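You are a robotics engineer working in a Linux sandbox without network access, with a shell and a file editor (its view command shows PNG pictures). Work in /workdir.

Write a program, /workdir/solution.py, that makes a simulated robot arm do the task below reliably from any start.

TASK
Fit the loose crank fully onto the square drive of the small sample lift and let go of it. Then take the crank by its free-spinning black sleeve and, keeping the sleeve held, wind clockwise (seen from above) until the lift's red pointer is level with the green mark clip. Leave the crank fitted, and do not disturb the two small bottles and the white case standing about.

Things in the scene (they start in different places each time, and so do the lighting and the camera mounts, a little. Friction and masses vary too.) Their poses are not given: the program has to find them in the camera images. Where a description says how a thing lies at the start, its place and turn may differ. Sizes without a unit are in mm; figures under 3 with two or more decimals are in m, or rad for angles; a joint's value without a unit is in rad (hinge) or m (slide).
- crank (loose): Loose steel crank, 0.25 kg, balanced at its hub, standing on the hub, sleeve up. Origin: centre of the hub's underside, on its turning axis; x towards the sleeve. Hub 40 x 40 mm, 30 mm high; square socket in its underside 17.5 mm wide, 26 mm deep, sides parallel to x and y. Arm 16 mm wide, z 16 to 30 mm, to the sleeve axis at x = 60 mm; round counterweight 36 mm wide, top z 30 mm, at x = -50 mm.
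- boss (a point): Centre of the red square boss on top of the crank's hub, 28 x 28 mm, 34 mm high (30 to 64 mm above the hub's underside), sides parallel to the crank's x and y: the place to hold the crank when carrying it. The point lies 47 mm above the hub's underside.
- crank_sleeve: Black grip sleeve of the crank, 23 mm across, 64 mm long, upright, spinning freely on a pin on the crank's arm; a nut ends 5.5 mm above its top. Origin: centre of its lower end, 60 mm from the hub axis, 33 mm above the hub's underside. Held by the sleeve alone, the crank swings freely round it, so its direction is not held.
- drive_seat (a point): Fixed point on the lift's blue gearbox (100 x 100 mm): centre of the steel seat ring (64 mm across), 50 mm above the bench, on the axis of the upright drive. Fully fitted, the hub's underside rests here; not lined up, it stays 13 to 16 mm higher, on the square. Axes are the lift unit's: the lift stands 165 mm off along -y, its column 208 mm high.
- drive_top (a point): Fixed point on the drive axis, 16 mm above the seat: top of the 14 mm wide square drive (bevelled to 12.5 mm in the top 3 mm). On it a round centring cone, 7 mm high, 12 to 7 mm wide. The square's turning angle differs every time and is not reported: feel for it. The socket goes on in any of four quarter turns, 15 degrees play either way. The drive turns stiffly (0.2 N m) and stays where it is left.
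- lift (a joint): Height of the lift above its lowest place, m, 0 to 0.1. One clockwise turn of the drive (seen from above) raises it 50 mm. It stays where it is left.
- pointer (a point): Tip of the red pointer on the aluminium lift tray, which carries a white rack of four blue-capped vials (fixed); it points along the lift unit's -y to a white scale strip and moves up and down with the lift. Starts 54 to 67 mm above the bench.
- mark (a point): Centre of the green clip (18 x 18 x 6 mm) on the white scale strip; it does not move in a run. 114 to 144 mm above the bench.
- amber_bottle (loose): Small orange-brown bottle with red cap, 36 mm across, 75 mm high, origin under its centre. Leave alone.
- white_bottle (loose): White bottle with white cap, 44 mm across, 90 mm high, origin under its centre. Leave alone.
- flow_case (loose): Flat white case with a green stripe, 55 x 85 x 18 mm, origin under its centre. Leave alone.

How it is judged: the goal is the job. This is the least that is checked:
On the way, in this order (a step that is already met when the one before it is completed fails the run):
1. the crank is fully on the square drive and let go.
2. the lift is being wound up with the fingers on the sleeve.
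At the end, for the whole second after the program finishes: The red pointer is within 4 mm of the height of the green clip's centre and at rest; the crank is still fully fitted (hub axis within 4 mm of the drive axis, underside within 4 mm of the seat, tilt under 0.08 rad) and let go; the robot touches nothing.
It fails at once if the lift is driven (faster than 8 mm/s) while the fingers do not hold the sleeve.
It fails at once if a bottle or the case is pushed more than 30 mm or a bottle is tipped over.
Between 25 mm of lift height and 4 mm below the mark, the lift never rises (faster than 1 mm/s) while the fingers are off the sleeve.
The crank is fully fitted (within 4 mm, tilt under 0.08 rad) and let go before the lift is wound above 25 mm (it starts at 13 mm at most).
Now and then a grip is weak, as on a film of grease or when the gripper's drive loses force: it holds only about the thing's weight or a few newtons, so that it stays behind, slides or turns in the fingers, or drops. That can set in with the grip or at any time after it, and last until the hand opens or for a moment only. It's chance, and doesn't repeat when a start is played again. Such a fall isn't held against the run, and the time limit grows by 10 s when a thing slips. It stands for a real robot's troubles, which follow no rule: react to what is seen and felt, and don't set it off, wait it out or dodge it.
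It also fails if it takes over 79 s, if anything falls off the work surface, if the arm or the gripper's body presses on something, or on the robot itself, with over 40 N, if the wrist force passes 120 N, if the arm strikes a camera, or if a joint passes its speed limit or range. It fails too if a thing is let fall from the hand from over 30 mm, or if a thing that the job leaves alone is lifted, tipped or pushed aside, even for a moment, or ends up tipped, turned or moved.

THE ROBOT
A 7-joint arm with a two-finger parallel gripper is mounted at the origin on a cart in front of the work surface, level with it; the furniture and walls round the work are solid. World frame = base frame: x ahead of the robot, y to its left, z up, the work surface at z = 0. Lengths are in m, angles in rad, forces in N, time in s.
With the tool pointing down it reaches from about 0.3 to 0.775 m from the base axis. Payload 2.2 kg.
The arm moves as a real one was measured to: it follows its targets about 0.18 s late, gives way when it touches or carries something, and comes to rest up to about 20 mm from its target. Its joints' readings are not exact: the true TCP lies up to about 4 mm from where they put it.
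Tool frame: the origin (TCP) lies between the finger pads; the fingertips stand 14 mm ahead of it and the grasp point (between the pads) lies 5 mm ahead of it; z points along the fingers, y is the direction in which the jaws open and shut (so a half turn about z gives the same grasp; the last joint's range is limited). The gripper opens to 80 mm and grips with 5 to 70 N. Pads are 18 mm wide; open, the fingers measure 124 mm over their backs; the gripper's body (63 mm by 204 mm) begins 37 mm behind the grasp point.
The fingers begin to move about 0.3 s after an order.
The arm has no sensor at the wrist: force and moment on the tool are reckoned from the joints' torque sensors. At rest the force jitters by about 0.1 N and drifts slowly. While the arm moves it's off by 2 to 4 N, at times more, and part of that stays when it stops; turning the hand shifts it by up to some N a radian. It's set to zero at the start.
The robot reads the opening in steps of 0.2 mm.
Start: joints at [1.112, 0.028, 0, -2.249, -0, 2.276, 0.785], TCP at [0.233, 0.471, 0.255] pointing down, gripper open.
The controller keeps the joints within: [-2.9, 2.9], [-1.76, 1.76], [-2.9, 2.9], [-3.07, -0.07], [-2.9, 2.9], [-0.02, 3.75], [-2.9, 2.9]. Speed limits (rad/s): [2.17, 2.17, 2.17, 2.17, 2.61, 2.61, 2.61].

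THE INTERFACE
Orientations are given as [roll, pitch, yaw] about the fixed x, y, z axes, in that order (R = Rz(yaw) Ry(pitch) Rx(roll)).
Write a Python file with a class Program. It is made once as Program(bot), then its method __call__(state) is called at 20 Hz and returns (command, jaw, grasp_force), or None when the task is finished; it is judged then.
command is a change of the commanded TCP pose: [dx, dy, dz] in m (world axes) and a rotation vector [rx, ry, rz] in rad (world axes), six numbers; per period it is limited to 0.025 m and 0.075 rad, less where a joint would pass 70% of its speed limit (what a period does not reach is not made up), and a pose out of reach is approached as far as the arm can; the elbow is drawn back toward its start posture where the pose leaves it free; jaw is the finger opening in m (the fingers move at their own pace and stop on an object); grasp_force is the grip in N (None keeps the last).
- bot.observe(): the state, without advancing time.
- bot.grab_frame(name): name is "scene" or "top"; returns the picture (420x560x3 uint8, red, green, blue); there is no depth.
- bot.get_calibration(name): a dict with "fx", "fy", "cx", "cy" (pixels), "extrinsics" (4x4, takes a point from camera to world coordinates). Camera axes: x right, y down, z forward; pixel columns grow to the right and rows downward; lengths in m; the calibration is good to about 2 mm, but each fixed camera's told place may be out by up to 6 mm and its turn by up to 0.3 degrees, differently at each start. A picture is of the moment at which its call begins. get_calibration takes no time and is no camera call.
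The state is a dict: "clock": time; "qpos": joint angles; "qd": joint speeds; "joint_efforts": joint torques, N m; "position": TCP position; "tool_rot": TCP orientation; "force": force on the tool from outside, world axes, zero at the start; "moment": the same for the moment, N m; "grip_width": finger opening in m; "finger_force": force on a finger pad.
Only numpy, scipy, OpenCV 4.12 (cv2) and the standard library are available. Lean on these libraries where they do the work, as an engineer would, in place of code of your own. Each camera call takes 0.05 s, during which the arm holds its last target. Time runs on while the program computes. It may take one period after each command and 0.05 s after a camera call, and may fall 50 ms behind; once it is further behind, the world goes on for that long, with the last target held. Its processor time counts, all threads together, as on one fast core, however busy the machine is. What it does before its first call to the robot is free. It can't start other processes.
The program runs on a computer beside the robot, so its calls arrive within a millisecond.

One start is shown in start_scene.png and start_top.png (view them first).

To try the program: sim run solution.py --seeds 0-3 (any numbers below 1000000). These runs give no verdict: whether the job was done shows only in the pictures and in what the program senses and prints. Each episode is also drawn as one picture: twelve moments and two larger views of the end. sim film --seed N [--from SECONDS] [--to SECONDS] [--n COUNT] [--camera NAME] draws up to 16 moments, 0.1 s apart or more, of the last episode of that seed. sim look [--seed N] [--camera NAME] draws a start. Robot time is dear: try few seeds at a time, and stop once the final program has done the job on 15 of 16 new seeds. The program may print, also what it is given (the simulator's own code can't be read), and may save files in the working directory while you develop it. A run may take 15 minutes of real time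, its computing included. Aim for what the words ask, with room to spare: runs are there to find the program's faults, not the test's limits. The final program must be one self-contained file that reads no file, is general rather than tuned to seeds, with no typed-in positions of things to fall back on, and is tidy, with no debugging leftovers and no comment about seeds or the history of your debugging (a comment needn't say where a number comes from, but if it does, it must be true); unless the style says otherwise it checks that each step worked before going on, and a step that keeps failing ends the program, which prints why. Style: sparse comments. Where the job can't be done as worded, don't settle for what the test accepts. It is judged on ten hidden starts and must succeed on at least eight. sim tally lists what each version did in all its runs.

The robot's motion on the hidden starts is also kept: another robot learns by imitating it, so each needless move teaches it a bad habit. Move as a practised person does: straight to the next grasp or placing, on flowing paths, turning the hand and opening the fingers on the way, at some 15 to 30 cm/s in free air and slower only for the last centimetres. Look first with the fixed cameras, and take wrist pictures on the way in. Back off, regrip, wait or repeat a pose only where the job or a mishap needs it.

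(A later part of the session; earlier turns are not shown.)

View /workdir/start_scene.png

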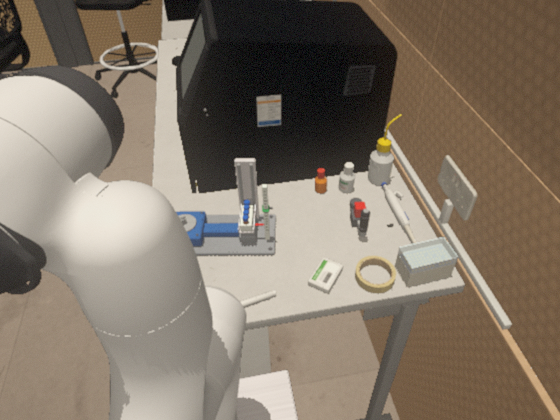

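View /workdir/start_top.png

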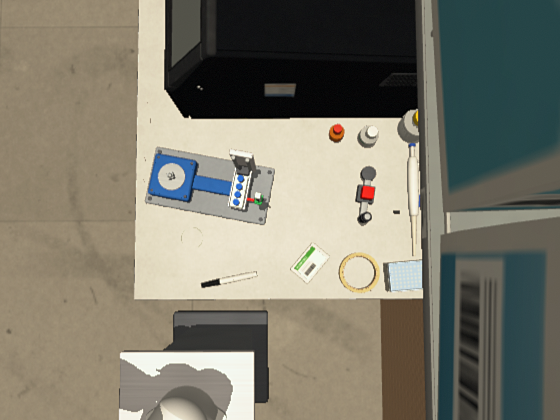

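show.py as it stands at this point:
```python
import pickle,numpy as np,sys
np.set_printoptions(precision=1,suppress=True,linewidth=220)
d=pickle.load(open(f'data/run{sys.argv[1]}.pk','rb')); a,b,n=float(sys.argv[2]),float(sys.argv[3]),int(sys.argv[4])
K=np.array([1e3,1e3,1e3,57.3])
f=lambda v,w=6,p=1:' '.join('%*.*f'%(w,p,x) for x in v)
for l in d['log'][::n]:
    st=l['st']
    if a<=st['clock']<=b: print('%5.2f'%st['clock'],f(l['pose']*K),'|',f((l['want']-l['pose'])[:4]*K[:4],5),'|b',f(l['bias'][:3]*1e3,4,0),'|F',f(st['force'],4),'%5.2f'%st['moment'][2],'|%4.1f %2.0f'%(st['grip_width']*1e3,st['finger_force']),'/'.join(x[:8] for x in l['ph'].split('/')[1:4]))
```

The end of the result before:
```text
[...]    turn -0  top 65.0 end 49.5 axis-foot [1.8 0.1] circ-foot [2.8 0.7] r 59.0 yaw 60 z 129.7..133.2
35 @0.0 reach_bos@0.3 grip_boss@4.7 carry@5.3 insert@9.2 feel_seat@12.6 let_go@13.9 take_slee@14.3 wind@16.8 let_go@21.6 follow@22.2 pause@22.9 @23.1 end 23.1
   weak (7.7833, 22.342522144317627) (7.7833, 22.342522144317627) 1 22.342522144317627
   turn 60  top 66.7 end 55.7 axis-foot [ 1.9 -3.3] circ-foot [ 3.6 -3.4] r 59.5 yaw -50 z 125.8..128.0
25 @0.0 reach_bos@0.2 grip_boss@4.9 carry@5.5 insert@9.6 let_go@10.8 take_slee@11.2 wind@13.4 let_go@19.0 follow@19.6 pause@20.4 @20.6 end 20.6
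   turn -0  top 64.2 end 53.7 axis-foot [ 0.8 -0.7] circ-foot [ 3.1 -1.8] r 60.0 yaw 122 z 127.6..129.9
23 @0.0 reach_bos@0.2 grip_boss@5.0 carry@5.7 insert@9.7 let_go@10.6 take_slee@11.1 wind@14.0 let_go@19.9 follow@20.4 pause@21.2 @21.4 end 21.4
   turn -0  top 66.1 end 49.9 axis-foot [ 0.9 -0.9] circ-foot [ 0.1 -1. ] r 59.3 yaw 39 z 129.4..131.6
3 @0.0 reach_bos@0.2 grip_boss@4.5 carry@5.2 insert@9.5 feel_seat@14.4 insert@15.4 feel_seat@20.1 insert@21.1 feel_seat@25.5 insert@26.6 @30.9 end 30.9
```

```bash
cd /workdir; python3 show.py 3 9.2 21.2 3; echo; python3 show.py 35 7.6 8.0 1; python3 show.py 35 9 14 3; echo; python3 show.py 25 9.5 10.9 2; python3 - <<'E'
import pickle,numpy as np
L=pickle.load(open('data/run3.pk','rb'))['log']
print([round(l['st']['joint_efforts'][6],2) for l in L if 10<l['st']['clock']<15])
E
```

```text
 9.25  570.6   -3.1  123.2  -30.5 |  -2.5   0.1   0.4  -0.0 |b   -1   -2    5 |F -0.1 -2.9 -5.4 -0.09 |27.7 50 fit_cran/carry/arrive
 9.40  569.7   -3.0  123.1  -30.5 |  -1.6   0.0   0.4  -0.1 |b   -1   -2    6 |F -0.0 -2.9 -5.6 -0.09 |27.7 50 fit_cran/carry/arrive
 9.55  568.9   -3.1  123.4  -30.5 |  -0.7   0.1  -4.8  -0.1 |b   -2   -2    6 |F  0.3 -2.8 -5.2 -0.08 |27.7 50 fit_cran/insert
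 9.70  567.2   -3.2  122.0  -30.5 |   0.9   0.2 -11.0  -0.0 |b   -2   -2    6 |F  0.6 -2.8 -4.0 -0.08 |27.7 50 fit_cran/insert
 9.85  564.2   -3.2  117.6  -30.5 |   3.9   0.2 -13.0  -0.0 |b   -1   -2    6 |F -0.0 -2.8 -3.8 -0.07 |27.7 50 fit_cran/insert
10.00  564.9   -3.1  112.4  -30.5 |   3.2   0.1 -13.0  -0.0 |b   -1   -2    6 |F -0.1 -2.7 -2.4 -0.09 |27.7 50 fit_cran/insert
10.15  566.0   -2.9  110.4  -30.5 |   2.1  -0.1 -13.0  -0.1 |b   -1   -2    6 |F -1.5 -2.4  1.8 -0.09 |27.7 50 fit_cran/insert
10.30  566.1   -3.0  110.3  -30.5 |   2.0  -0.0 -13.0  -4.7 |b   -1   -2    6 |F -1.6 -2.1  1.9 -0.06 |27.7 50 fit_cran/insert
10.45  566.1   -3.0  110.3  -33.5 |   2.1   0.0 -13.0  -6.5 |b   -1   -2    6 |F -2.5 -1.5  2.1 -0.11 |27.7 50 fit_cran/insert
10.60  566.1   -2.8  110.3  -37.9 |   2.1  -0.2 -13.0  -6.8 |b   -1   -2    6 |F -2.4 -1.3  2.5 -0.10 |27.7 50 fit_cran/insert
10.75  566.1   -2.7  110.3  -42.5 |   2.0  -0.3 -13.0  -7.0 |b   -1   -2    6 |F -1.2 -2.6  1.8 -0.09 |27.7 50 fit_cran/insert
10.90  566.1   -2.6  110.4  -47.1 |   2.0  -0.4 -13.0  -7.0 |b   -1   -2    6 |F -1.8 -2.3  2.2 -0.11 |27.7 50 fit_cran/insert
11.05  566.1   -2.6  110.5  -51.9 |   2.0  -0.4 -13.0  -7.1 |b   -1   -2    6 |F -1.6 -2.6  0.5 -0.11 |27.7 50 fit_cran/insert
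11.20  566.1   -2.5  110.5  -56.6 |   2.0  -0.5 -13.0  -7.1 |b   -1   -2    6 |F -0.9 -2.6  0.4 -0.08 |27.7 50 fit_cran/insert
11.35  566.1   -2.4  110.5  -61.3 |   2.0  -0.6 -13.0  -7.1 |b   -1   -2    6 |F -1.6 -2.6 -0.7 -0.11 |27.7 50 fit_cran/insert
11.50  566.1   -2.3  110.5  -66.0 |   2.0  -0.6 -13.0  -7.1 |b   -1   -2    6 |F -2.4 -2.5 -1.2 -0.12 |27.7 50 fit_cran/insert
11.65  566.1   -2.3  110.5  -70.8 |   2.0  -0.7 -13.0  -7.1 |b   -1   -2    6 |F -2.0 -2.2 -0.3 -0.11 |27.7 50 fit_cran/insert
11.80  566.1   -2.3  110.4  -75.5 |   2.0  -0.7 -13.0  -7.1 |b   -1   -2    6 |F -2.3 -3.1 -0.8 -0.12 |27.7 50 fit_cran/insert
11.95  566.1   -2.3  110.4  -80.2 |   2.0  -0.7 -13.0  -7.1 |b   -1   -2    6 |F -1.0 -2.2 -0.9 -0.07 |27.7 50 fit_cran/insert
12.10  566.2   -2.5  110.4  -84.9 |   2.0  -0.5 -13.0  -7.1 |b   -1   -2    6 |F -1.7 -2.8 -0.8 -0.08 |27.7 50 fit_cran/insert
12.25  566.2   -2.7  110.4  -89.7 |   3.5  -2.8 -13.0  -7.1 |b   -1   -2    6 |F -1.3 -2.9 -0.7 -0.05 |27.7 50 fit_cran/insert
12.40  566.1   -3.2  110.4  -94.2 |   4.9  -0.4 -13.0   2.2 |b   -1   -2    6 |F -1.9 -3.2  1.1 -0.10 |27.7 50 fit_cran/insert
12.55  566.2   -3.4  110.4  -93.7 |   4.4   2.2 -13.0   6.5 |b   -1   -2    6 |F -2.5 -3.6  0.5 -0.10 |27.7 50 fit_cran/insert
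12.70  566.2   -3.0  110.4  -90.0 |   2.2   3.0 -13.0   7.5 |b   -1   -2    6 |F -2.5 -5.1  0.5 -0.09 |27.7 50 fit_cran/insert
12.85  566.5   -1.4  110.2  -85.5 |  -0.3   0.6 -13.0   7.6 |b   -1   -2    6 |F -2.9 -4.5  1.3 -0.12 |27.7 50 fit_cran/insert
13.00  566.6   -0.8  109.9  -80.8 |  -1.5  -2.1 -13.0   7.7 |b   -1   -2    6 |F -2.5 -4.5 -0.2 -0.12 |27.7 50 fit_cran/insert
13.15  566.8   -1.6  109.7  -76.0 |  -0.8  -3.6 -13.0   7.7 |b   -1   -2    6 |F -1.9 -3.2  0.5 -0.10 |27.7 50 fit_cran/insert
13.30  567.1   -2.4  109.6  -71.3 |   1.2  -3.6 -13.0   7.6 |b   -1   -2    6 |F -1.9 -2.2  1.5 -0.12 |27.7 50 fit_cran/insert
13.45  567.4   -3.0  109.7  -66.5 |   3.0  -1.9 -13.0   7.6 |b   -1   -2    6 |F -2.0 -1.9  2.0 -0.14 |27.7 50 fit_cran/insert
13.60  567.9   -3.4  110.0  -61.8 |   3.2   0.8 -13.0   7.6 |b   -1   -2    6 |F -1.1 -2.2  0.7 -0.07 |27.7 50 fit_cran/insert
13.75  568.2   -3.2  110.3  -57.1 |   1.6   2.7 -13.0   7.6 |b   -1   -2    6 |F -1.7 -3.2  0.8 -0.14 |27.7 50 fit_cran/insert
13.90  568.2   -2.2  110.2  -52.4 |  -0.7   2.2 -13.0   7.7 |b   -1   -2    6 |F -1.5 -3.3 -1.1 -0.12 |27.7 50 fit_cran/insert
14.05  567.8   -0.4  109.6  -47.7 |  -2.3  -1.0 -13.0   7.7 |b   -1   -2    6 |F  0.4 -3.5 -2.7 -0.11 |27.7 50 fit_cran/insert
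14.20  568.0   -0.6  108.8  -42.9 |  -2.8  -3.2 -13.0   7.6 |b   -1   -2    6 |F  1.5 -1.9 -1.7 -0.07 |27.7 50 fit_cran/insert
14.35  568.0   -0.9  108.2  -38.2 |  -1.3  -4.8 -13.0   7.6 |b   -1   -2    6 |F  1.5 -1.3 -1.2 -0.08 |27.7 50 fit_cran/insert
14.50  568.0   -1.0  108.0  -33.7 |   0.0   0.1   0.1  -2.9 |b   -1   -2    6 |F  1.0 -1.3 -2.3 -0.02 |27.7 50 fit_cran/feel_sea/let_go
14.65  568.1   -1.0  108.1  -34.7 |  -0.1   0.0   0.0  -1.9 |b   -1   -2    6 |F -0.9 -1.4 -2.3 -0.14 |27.7 50 fit_cran/feel_sea/let_go
14.80  568.1   -1.1  108.1  -35.4 |  -0.1   0.2  -2.5  -1.2 |b   -1   -2    6 |F -2.4 -2.5 -2.5 -0.14 |30.4  0 fit_cran/feel_sea/until
14.95  568.2   -1.5  108.1  -35.8 |  -0.1   0.5 -10.0  -0.8 |b   -1   -2    6 |F -2.3 -2.5 -2.8 -0.13 |30.9  0 fit_cran/feel_sea/until
15.10  567.9   -1.6  107.4  -36.3 |   0.3  -0.0  -1.4  -0.3 |b   -1   -1    6 |F -2.5 -2.7 -3.4 -0.14 |31.1  0 fit_cran/feel_sea/close_on
15.25  567.4   -1.6  107.1  -36.4 |   0.8  -0.1  -1.1  -0.2 |b   -0   -1    6 |F -1.6 -3.0 -2.3 -0.11 |31.1  0 fit_cran/feel_sea/close_on
15.40  566.2   -1.5  106.7  -36.5 |   1.9  -0.1  -0.6  -0.1 |b    0   -1    6 |F  0.2 -2.7 -3.5 -0.10 |28.6 48 fit_cran/feel_sea/close_on
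15.55  566.2   -1.5  106.7  -36.6 |   2.0  -0.2  -8.1   0.0 |b    0   -1    6 |F  0.2 -3.2 -3.7 -0.10 |28.6 48 fit_cran/insert
15.70  566.1   -1.6  106.4  -36.6 |   2.1  -0.0 -13.0  -3.1 |b    0   -1    6 |F  1.2 -2.3 -1.7 -0.07 |28.6 48 fit_cran/insert
15.85  566.1   -1.6  104.7  -38.1 |   2.1  -0.0 -13.0  -6.3 |b    0   -1    6 |F  0.5 -2.7  2.5  0.03 |28.6 49 fit_cran/insert
16.00  566.0   -1.4  104.5  -42.2 |   2.2  -0.3 -13.0  -7.0 |b    0   -1    6 |F  0.5 -3.6  3.5  0.10 |28.6 49 fit_cran/insert
16.15  566.0   -1.1  104.4  -46.8 |   2.2  -0.6 -13.0  -7.2 |b    0   -1    6 |F -0.5 -4.2  3.1  0.07 |28.6 49 fit_cran/insert
16.30  566.0   -0.9  104.4  -51.4 |   2.1  -0.8 -13.0  -7.2 |b    0   -1    6 |F  0.1 -3.7  3.4  0.10 |28.6 49 fit_cran/insert
16.45  566.0   -0.6  104.5  -56.2 |   2.1  -1.0 -13.0  -7.2 |b    0   -1    6 |F  0.3 -4.0  2.7  0.09 |28.6 49 fit_cran/insert
16.60  566.2   -0.5  104.5  -60.9 |   2.0  -1.2 -13.0  -7.2 |b    0   -1    6 |F -0.2 -3.1  0.9  0.10 |28.6 49 fit_cran/insert
16.75  566.3   -0.3  104.5  -65.6 |   1.8  -1.4 -13.0  -7.2 |b    0   -1    6 |F -1.1 -3.9  1.1  0.05 |28.6 49 fit_cran/insert
16.90  566.5   -0.2  104.5  -70.3 |   1.7  -1.5 -13.0  -7.2 |b    0   -1    6 |F -1.2 -3.1  1.4  0.07 |28.6 49 fit_cran/insert
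17.05  566.6   -0.0  104.5  -75.0 |   1.5  -1.6 -13.0  -7.2 |b    0   -1    6 |F -0.7 -2.2  1.5  0.11 |28.6 49 fit_cran/insert
17.20  566.8    0.1  104.5  -79.8 |   1.3  -1.7 -13.0  -7.3 |b    0   -1    6 |F  0.7 -1.5  2.5  0.18 |28.6 50 fit_cran/insert
17.35  567.0    0.1  104.5  -84.5 |   1.2  -1.8 -13.0  -7.3 |b    0   -1    6 |F  0.3 -1.3  3.0  0.16 |28.6 50 fit_cran/insert
17.50  567.2    0.2  104.5  -89.2 |   1.0  -1.9 -13.0  -7.3 |b    0   -1    6 |F -0.0 -1.6  2.3  0.16 |28.6 50 fit_cran/insert
17.65  567.4    0.2  104.5  -93.9 |   0.8  -1.9 -13.0  -7.3 |b    0   -1    6 |F  0.5 -2.0  2.1  0.18 |28.6 50 fit_cran/insert
17.80  567.6    0.3  104.5  -98.7 |   3.2  -3.2 -13.0  -1.0 |b    0   -1    6 |F  0.1 -1.2  2.8  0.19 |28.6 50 fit_cran/insert
17.95  567.9    0.3  104.5 -100.2 |   3.1  -0.8 -13.0   5.3 |b    0   -1    6 |F -2.2 -0.7  3.4  0.12 |28.6 49 fit_cran/insert
18.10  567.9    0.6  104.5  -97.5 |   1.4   0.5 -13.0   7.4 |b    0   -1    6 |F -2.8 -3.1  3.2 -0.00 |28.6 49 fit_cran/insert
18.25  567.8    1.1  104.3  -93.2 |  -0.9  -0.0 -13.0   7.8 |b    0   -1    6 |F -1.4 -5.8  3.2  0.08 |28.6 49 fit_cran/insert
18.40  567.5    1.0  103.7  -88.6 |  -2.2  -1.7 -13.0   7.9 |b    0   -1    6 |F  1.0 -5.9  0.9  0.10 |28.6 49 fit_cran/insert
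18.55  566.9    0.6  102.2  -83.9 |  -1.8  -2.1 -13.0   4.8 |b    0   -1    6 |F  2.6 -4.5  1.2  0.10 |28.6 49 fit_cran/insert
18.70  566.8    0.9  101.7  -81.3 |  -1.5  -3.3 -13.0   3.7 |b    0   -1    6 |F  0.3 -3.3  3.4  0.02 |28.6 48 fit_cran/insert
18.85  566.7    0.9  101.7  -80.2 |  -0.0  -5.2 -13.0   7.4 |b    0   -1    6 |F -0.1 -2.9  3.3 -0.01 |28.6 48 fit_cran/insert
19.00  566.7    0.5  101.6  -76.1 |   2.4  -5.0 -13.0   8.0 |b    0   -1    6 |F -2.2 -2.6  5.1 -0.06 |28.6 48 fit_cran/insert
19.15  566.7   -0.0  101.5  -71.4 |   4.2  -2.8 -13.0   8.0 |b    0   -1    6 |F -2.9 -2.3  6.6 -0.10 |28.6 48 fit_cran/insert
19.30  566.7   -0.0  101.4  -66.7 |   4.3  -0.5 -13.0   8.0 |b    0   -1    6 |F -3.7 -2.9  7.8 -0.12 |28.6 48 fit_cran/insert
19.45  566.7    0.8  101.4  -62.0 |   2.5   0.4 -13.0   8.1 |b    0   -1    6 |F -3.6 -4.1  6.3 -0.15 |28.6 48 fit_cran/insert
19.60  566.7    1.3  101.5  -57.3 |   0.1  -0.3 -13.0   8.1 |b    0   -1    6 |F -5.1 -6.1  4.6 -0.22 |28.6 48 fit_cran/insert
19.75  566.3    0.9  101.4  -52.7 |  -1.0  -1.8 -13.0   8.3 |b    0   -1    6 |F -5.6 -4.6  8.5 -0.26 |28.6 48 fit_cran/insert
19.90  565.8    0.4  101.3  -48.2 |  -0.2  -3.6 -13.0   8.4 |b    0   -1    6 |F -3.4 -2.5  8.9 -0.26 |28.6 48 fit_cran/insert
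20.05  565.7   -0.1  101.4  -43.5 |   0.0   0.0   0.0   0.0 |b    0   -1    6 |F -5.8 -0.6  9.2 -0.28 |28.6 48 fit_cran/feel_sea/let_go
20.20  565.5   -0.3  101.6  -40.5 |   0.3   0.3  -0.2  -3.0 |b    0   -1    6 |F -1.9 -1.8  0.6 -0.19 |28.6 48 fit_cran/feel_sea/let_go
20.35  565.5   -0.3  101.8  -42.3 |   0.2   0.3  -0.4  -1.2 |b    0   -1    6 |F -2.0 -1.9 -0.1 -0.18 |28.6 48 fit_cran/feel_sea/let_go
20.50  565.5   -0.4  101.8  -42.7 |   0.2   0.3  -5.4  -0.8 |b    0   -1    6 |F -1.1 -2.1 -1.9 -0.09 |30.9  0 fit_cran/feel_sea/until
20.65  565.5   -0.5  101.7  -43.4 |   0.0   0.0  -2.0  -0.1 |b    0   -1    6 |F -0.8 -2.0 -1.9 -0.10 |31.1  0 fit_cran/feel_sea/close_on
20.80  565.1   -0.5  100.6  -43.8 |   0.4  -0.0  -0.9   0.3 |b    0   -1    6 |F -1.4 -2.8 -1.1 -0.11 |31.1  0 fit_cran/feel_sea/close_on
20.95  565.1   -0.5  100.6  -43.8 |   0.4  -0.0  -0.9   0.3 |b    1   -1    6 |F -1.2 -2.7 -1.2 -0.10 |31.1  0 fit_cran/feel_sea/close_on
21.10  565.1    0.0  100.7  -43.7 |   0.3  -0.5  -3.5   0.2 |b    1   -1    6 |F -1.2 -2.6 -0.9 -0.12 |27.9 49 fit_cran/insert

 7.63  536.2 -164.9  282.7  -32.0 | -50.3  32.2 -23.6   0.0 |b    1   -2    7 |F -0.9  1.7 -4.0 -0.01 |27.9 49 fit_cran/carry/follow
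 7.68  526.6 -156.9  280.6  -32.0 | -47.8  30.1 -28.8  -0.0 |b    1   -1    7 |F -2.5  2.0 -2.7 -0.11 |27.9 49 fit_cran/carry/follow
 7.73  517.2 -149.3  277.4  -32.0 | -45.3  28.4 -33.4  -0.0 |b    0   -1    7 |F -2.8  1.4 -0.1 -0.24 |27.7 50 fit_cran/carry/follow
 7.78  508.3 -142.4  273.1  -32.0 | -43.2  27.2 -37.1  -0.0 |b    0   -1    6 |F -0.4  3.6  0.1  0.12 |27.9 22 fit_cran/carry/follow
 7.83  499.4 -135.8  267.4  -32.0 | -41.2  26.4 -39.4  -0.0 |b    0   -1    6 |F -0.5  3.1 -1.3  0.10 |27.7 50 fit_cran/carry/follow
 7.88  491.0 -129.6  260.3  -32.0 | -39.5  25.8 -40.4  -0.0 |b    0   -1    6 |F -1.2  2.1 -2.7  0.00 |27.7 50 fit_cran/carry/follow
 7.93  482.9 -123.7  252.3  -32.0 | -37.9  25.4 -40.4  -0.0 |b   -0   -1    6 |F -2.1  2.6 -4.0 -0.05 |27.7 50 fit_cran/carry/follow
 7.98  475.2 -117.9  243.7  -32.0 | -36.0  24.6 -39.7  -0.0 |b   -0   -1    6 |F -2.5  2.3 -4.3 -0.09 |27.7 50 fit_cran/carry/follow
 9.18  424.7  -81.2  131.3  -32.0 |   1.3  -1.1  -0.1   0.0 |b    6   -3    1 |F -3.0  3.2 -1.4 -0.11 |27.7 50 fit_cran/carry/arrive
 9.33  425.0  -81.2  131.5  -31.9 |   1.0  -1.1  -7.8  -0.0 |b    6   -3    1 |F -3.0  3.4 -1.6 -0.09 |27.7 50 fit_cran/insert
 9.48  424.8  -81.4  129.7  -32.0 |   1.1  -0.8 -13.0  -0.0 |b    7   -4    1 |F -2.5  3.4 -1.0 -0.07 |27.7 50 fit_cran/insert
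 9.63  425.7  -82.1  123.9  -32.0 |   0.3  -0.1 -13.0  -0.0 |b    7   -4    1 |F -1.0  2.2 -0.0 -0.04 |27.7 50 fit_cran/insert
 9.78  427.9  -82.9  122.1  -32.0 |  -1.9   0.6 -13.0   0.0 |b    6   -4    1 |F -2.3  0.8  1.0 -0.13 |27.7 50 fit_cran/insert
 9.93  428.2  -83.8  119.5  -32.0 |  -2.2   1.5 -13.0   0.0 |b    6   -4    1 |F -3.7  2.3  6.7 -0.13 |27.7 50 fit_cran/insert
10.08  428.2  -83.8  119.2  -32.0 |  -2.3   1.5 -13.0  -3.1 |b    6   -4    1 |F -3.6  2.2  6.2 -0.10 |27.7 50 fit_cran/insert
10.23  428.2  -83.9  119.2  -33.5 |  -2.2   1.6 -13.0  -6.4 |b    6   -4    1 |F -2.9  2.3  5.4 -0.03 |27.7 50 fit_cran/insert
10.38  428.2  -84.1  119.1  -37.6 |  -2.2   1.8 -13.0  -7.0 |b    6   -4    1 |F -2.8  2.2  5.2 -0.03 |27.7 50 fit_cran/insert
10.53  428.1  -84.3  119.1  -42.2 |  -2.2   2.0 -13.0  -7.1 |b    6   -4    1 |F -4.3  3.8  5.6 -0.09 |27.7 50 fit_cran/insert
10.68  428.1  -84.4  119.1  -46.9 |  -2.1   2.2 -13.0  -7.1 |b    6   -4    1 |F -5.5  3.9  5.4 -0.18 |27.7 50 fit_cran/insert
10.83  428.1  -84.6  119.1  -51.7 |  -2.1   2.3 -13.0  -7.1 |b    6   -4    1 |F -6.6  4.4  6.8 -0.27 |27.7 50 fit_cran/insert
10.98  427.8  -84.7  118.6  -56.4 |  -1.8   2.5 -13.0  -7.1 |b    6   -4    1 |F -4.1  4.8  5.9 -0.20 |27.7 50 fit_cran/insert
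11.13  427.3  -84.4  116.5  -61.2 |  -1.4   2.1 -13.0  -7.0 |b    6   -4    1 |F -0.4  3.4  3.8 -0.19 |27.7 50 fit_cran/insert
11.28  427.2  -84.3  113.3  -65.9 |  -1.2   2.0 -13.0  -2.3 |b    6   -4    1 |F  0.1  3.9  2.0 -0.21 |27.7 50 fit_cran/insert
11.43  427.1  -84.2  109.2  -67.5 |  -1.2   1.9 -13.0  -0.7 |b    6   -4    1 |F -0.3  4.0  2.9 -0.24 |27.7 50 fit_cran/insert
11.58  427.4  -83.9  107.9  -67.6 |  -1.4   1.6 -13.0  -0.6 |b    6   -4    1 |F -6.4  4.5 10.3 -0.27 |27.7 50 fit_cran/insert
11.73  427.4  -83.9  107.9  -67.8 |  -1.4   1.6 -13.0  -5.2 |b    6   -4    1 |F -6.3  4.3 10.0 -0.20 |27.7 50 fit_cran/insert
11.88  427.3  -84.0  107.9  -70.8 |  -1.4   1.7 -13.0  -6.8 |b    6   -4    1 |F -4.0  4.9 10.3 -0.15 |27.7 50 fit_cran/insert
12.03  427.3  -84.1  107.9  -75.4 |  -1.4   1.8 -13.0  -7.1 |b    6   -4    1 |F -0.6  4.6  6.3 -0.15 |27.7 50 fit_cran/insert
12.18  427.6  -84.4  107.9  -80.0 |  -1.7   2.1 -13.0  -7.1 |b    6   -4    1 |F -0.5  3.5  5.7 -0.17 |27.7 50 fit_cran/insert
12.33  427.9  -84.8  107.9  -84.7 |  -2.0   2.5 -13.0  -7.1 |b    6   -4    1 |F -0.1  4.3  5.5 -0.22 |27.7 50 fit_cran/insert
12.48  428.2  -85.3  107.9  -89.4 |  -2.2   3.0 -13.0  -7.2 |b    6   -4    1 |F -2.2  6.1  8.4 -0.30 |27.7 50 fit_cran/insert
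12.63  427.9  -85.0  107.8  -93.9 |   0.0   0.0   0.0   0.0 |b    6   -4    1 |F -7.7  6.7 17.5 -0.12 |27.7 50 fit_cran/feel_sea/let_go
12.78  427.6  -84.8  107.9  -95.3 |   0.3  -0.2  -0.1   1.4 |b    6   -4    1 |F -3.2  4.9  7.8 -0.27 |27.7 50 fit_cran/feel_sea/let_go
12.93  427.6  -84.8  107.9  -95.2 |   0.3  -0.1  -0.2   1.3 |b    6   -4    1 |F -3.1  5.3  7.3 -0.29 |27.7 50 fit_cran/feel_sea/let_go
13.08  428.0  -84.9  108.2  -95.2 |  -0.2  -0.1  -5.4   1.3 |b    6   -4    1 |F -0.7  5.2  2.3 -0.34 |30.9  0 fit_cran/feel_sea/until
13.23  428.3  -85.0  107.9  -94.8 |  -0.4   0.0 -12.6   0.8 |b    6   -4    1 |F -1.2  5.3  2.4 -0.37 |31.1  0 fit_cran/feel_sea/until
13.38  428.1  -85.1  103.8  -94.2 |  -0.2   0.2 -13.0   0.3 |b    6   -4    1 |F -1.2  4.4  1.9 -0.31 |31.1  0 fit_cran/feel_sea/until
13.53  427.5  -85.3   96.8  -94.0 |   0.4   0.3 -13.0   0.1 |b    6   -4    1 |F -0.5  3.6  1.9 -0.21 |31.1  0 fit_cran/feel_sea/until
13.68  427.3  -85.5   90.1  -93.9 |   0.6   0.5 -13.0  -0.0 |b    7   -4    1 |F -0.9  4.0  1.2 -0.26 |31.1  0 fit_cran/feel_sea/until
13.83  427.9  -85.6   88.2  -93.8 |  -0.0   0.6 -13.0  -0.1 |b    7   -3    1 |F -7.4  5.0 11.8 -0.24 |31.1  5 fit_cran/feel_sea/until
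13.98  427.9  -85.6   88.2  -93.8 |   0.0   0.0  -0.0  -0.0 |b    7   -3    1 |F -7.4  5.3 12.3 -0.24 |31.1  6 until

 9.50  557.7    8.5  126.3  107.7 |   1.3   1.6   0.1   0.2 |b    6   -2    4 |F -1.0  0.4 -0.8  0.05 |27.7 50 fit_cran/carry/arrive
 9.60  558.4   10.2  126.9  107.8 |   0.5  -0.1  -5.5  -0.0 |b    6   -2    4 |F -1.3 -0.3 -1.3  0.00 |27.7 50 fit_cran/insert
 9.70  558.4   11.3  126.7  108.0 |   0.6  -1.2 -10.3  -0.1 |b    6   -2    4 |F -1.2 -0.3 -1.1 -0.02 |27.7 50 fit_cran/insert
 9.80  557.8   11.1  124.6  108.0 |   1.1  -0.9 -13.0  -0.1 |b    6   -2    4 |F -0.4  0.1 -0.2  0.01 |27.7 50 fit_cran/insert
 9.90  557.7   10.1  120.3  107.9 |   1.3   0.0 -13.0  -0.1 |b    6   -2    4 |F -0.6 -0.5 -0.6 -0.03 |27.7 50 fit_cran/insert
10.00  557.7    9.2  114.8  107.8 |   1.3   0.9 -12.5   0.0 |b    7   -2    4 |F -0.8  0.8 -0.1  0.08 |27.7 50 fit_cran/insert
10.10  558.8    9.0  112.4  107.8 |   0.2   1.2 -13.0   0.0 |b    7   -2    4 |F -1.4  0.6  2.1  0.08 |27.7 50 fit_cran/insert
10.20  559.5    9.4  109.9  107.8 |  -0.5   0.8 -13.0  -0.0 |b    7   -2    4 |F -0.0  0.9  2.3  0.10 |27.7 50 fit_cran/insert
10.30  559.7    9.4  106.3  107.8 |  -0.7   0.8 -13.0   0.0 |b    7   -2    4 |F -0.2  1.0  2.3  0.05 |27.7 50 fit_cran/insert
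10.40  559.7    9.4  103.5  107.8 |  -0.8   0.8 -13.0  -0.0 |b    7   -2    4 |F -1.3  0.5  4.0 -0.01 |27.7 50 fit_cran/insert
10.50  559.7    9.4  102.1  107.8 |  -0.8   0.7 -13.0  -0.0 |b    7   -2    4 |F -2.0  0.8  4.9  0.00 |27.7 50 fit_cran/insert
10.60  559.7    9.4  101.4  107.9 |  -0.8   0.7 -13.0  -0.0 |b    7   -2    4 |F -2.2  0.8  4.9 -0.02 |27.7 50 fit_cran/insert
10.70  559.7    9.5  101.0  107.9 |  -0.8   0.7 -13.0  -0.1 |b    7   -2    4 |F -2.3  1.0  5.2 -0.01 |27.7 50 fit_cran/insert
10.80  559.7    9.5  101.0  107.9 |   0.0  -0.0   0.0  -0.0 |b    7   -2    4 |F -2.3  1.0  5.5 -0.01 |27.7 50 until
10.90  559.9    9.5  101.1  107.9 |  -0.2  -0.0  -0.1  -0.0 |b    7   -2    4 |F -4.2  1.1  3.0  0.00 |27.7 50 until
[np.float64(0.36), np.float64(0.33), np.float64(0.29), np.float64(0.27), np.float64(0.27), np.float64(0.67), np.float64(0.61), np.float64(0.54), np.float64(0.47), np.float64(0.44), np.float64(0.45), np.float64(0.44), np.float64(0.45), np.float64(0.44), np.float64(0.44), np.float64(0.43), np.float64(0.43), np.float64(0.44), np.float64(0.44), np.float64(0.44), np.float64(0.43), np.float64(0.45), np.float64(0.46), np.float64(0.47), np.float64(0.44), np.float64(0.43), np.float64(0.44), np.float64(0.42), np.float64(0.43), np.float64(0.42), np.float64(0.44), np.float64(0.43), np.float64(0.43), np.float64(0.41), np.float64(0.43), np.float64(0.43), np.float64(0.43), np.float64(0.46), np.float64(0.48), np.float64(0.47), np.float64(0.45), np.float64(0.47), np.float64(0.48), np.float64(0.48), np.float64(0.5), np.float64(0.5), np.float64(0.5), np.float64(-0.02), np.float64(-0.26), np.float64(-0.78), np.float64(-0.73), np.float64(-0.65), np.float64(-0.63), np.float64(-0.65), np.float64(-0.64), np.float64(-0.68), np.float64(-0.67), np.float64(-0.68), np.float64(-0.64), np.float64(-0.67), np.float64(-0.66), np.float64(-0.65), np.float64(-0.66), np.float64(-0.64), np.float64(-0.66), np.float64(-0.67), np.float64(-0.66), np.float64(-0.65), np.float64(-0.68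), np.float64(-0.64), np.float64(-0.63), np.float64(-0.62), np.float64(-0.6), np.float64(-0.61), np.float64(-0.68), np.float64(-0.67), np.float64(-0.66), np.float64(-0.66), np.float64(-0.64), np.float64(-0.63), np.float64(-0.66), np.float64(-0.65), np.float64(-0.66), np.float64(-0.63), np.float64(-0.63), np.float64(-0.63), np.float64(-0.63), np.float64(-0.65), np.float64(-0.67), np.float64(0.02), np.float64(0.72), np.float64(0.37), np.float64(0.32), np.float64(0.37), np.float64(0.34), np.float64(0.36), np.float64(0.37), np.float64(0.44), np.float64(0.38)]
```

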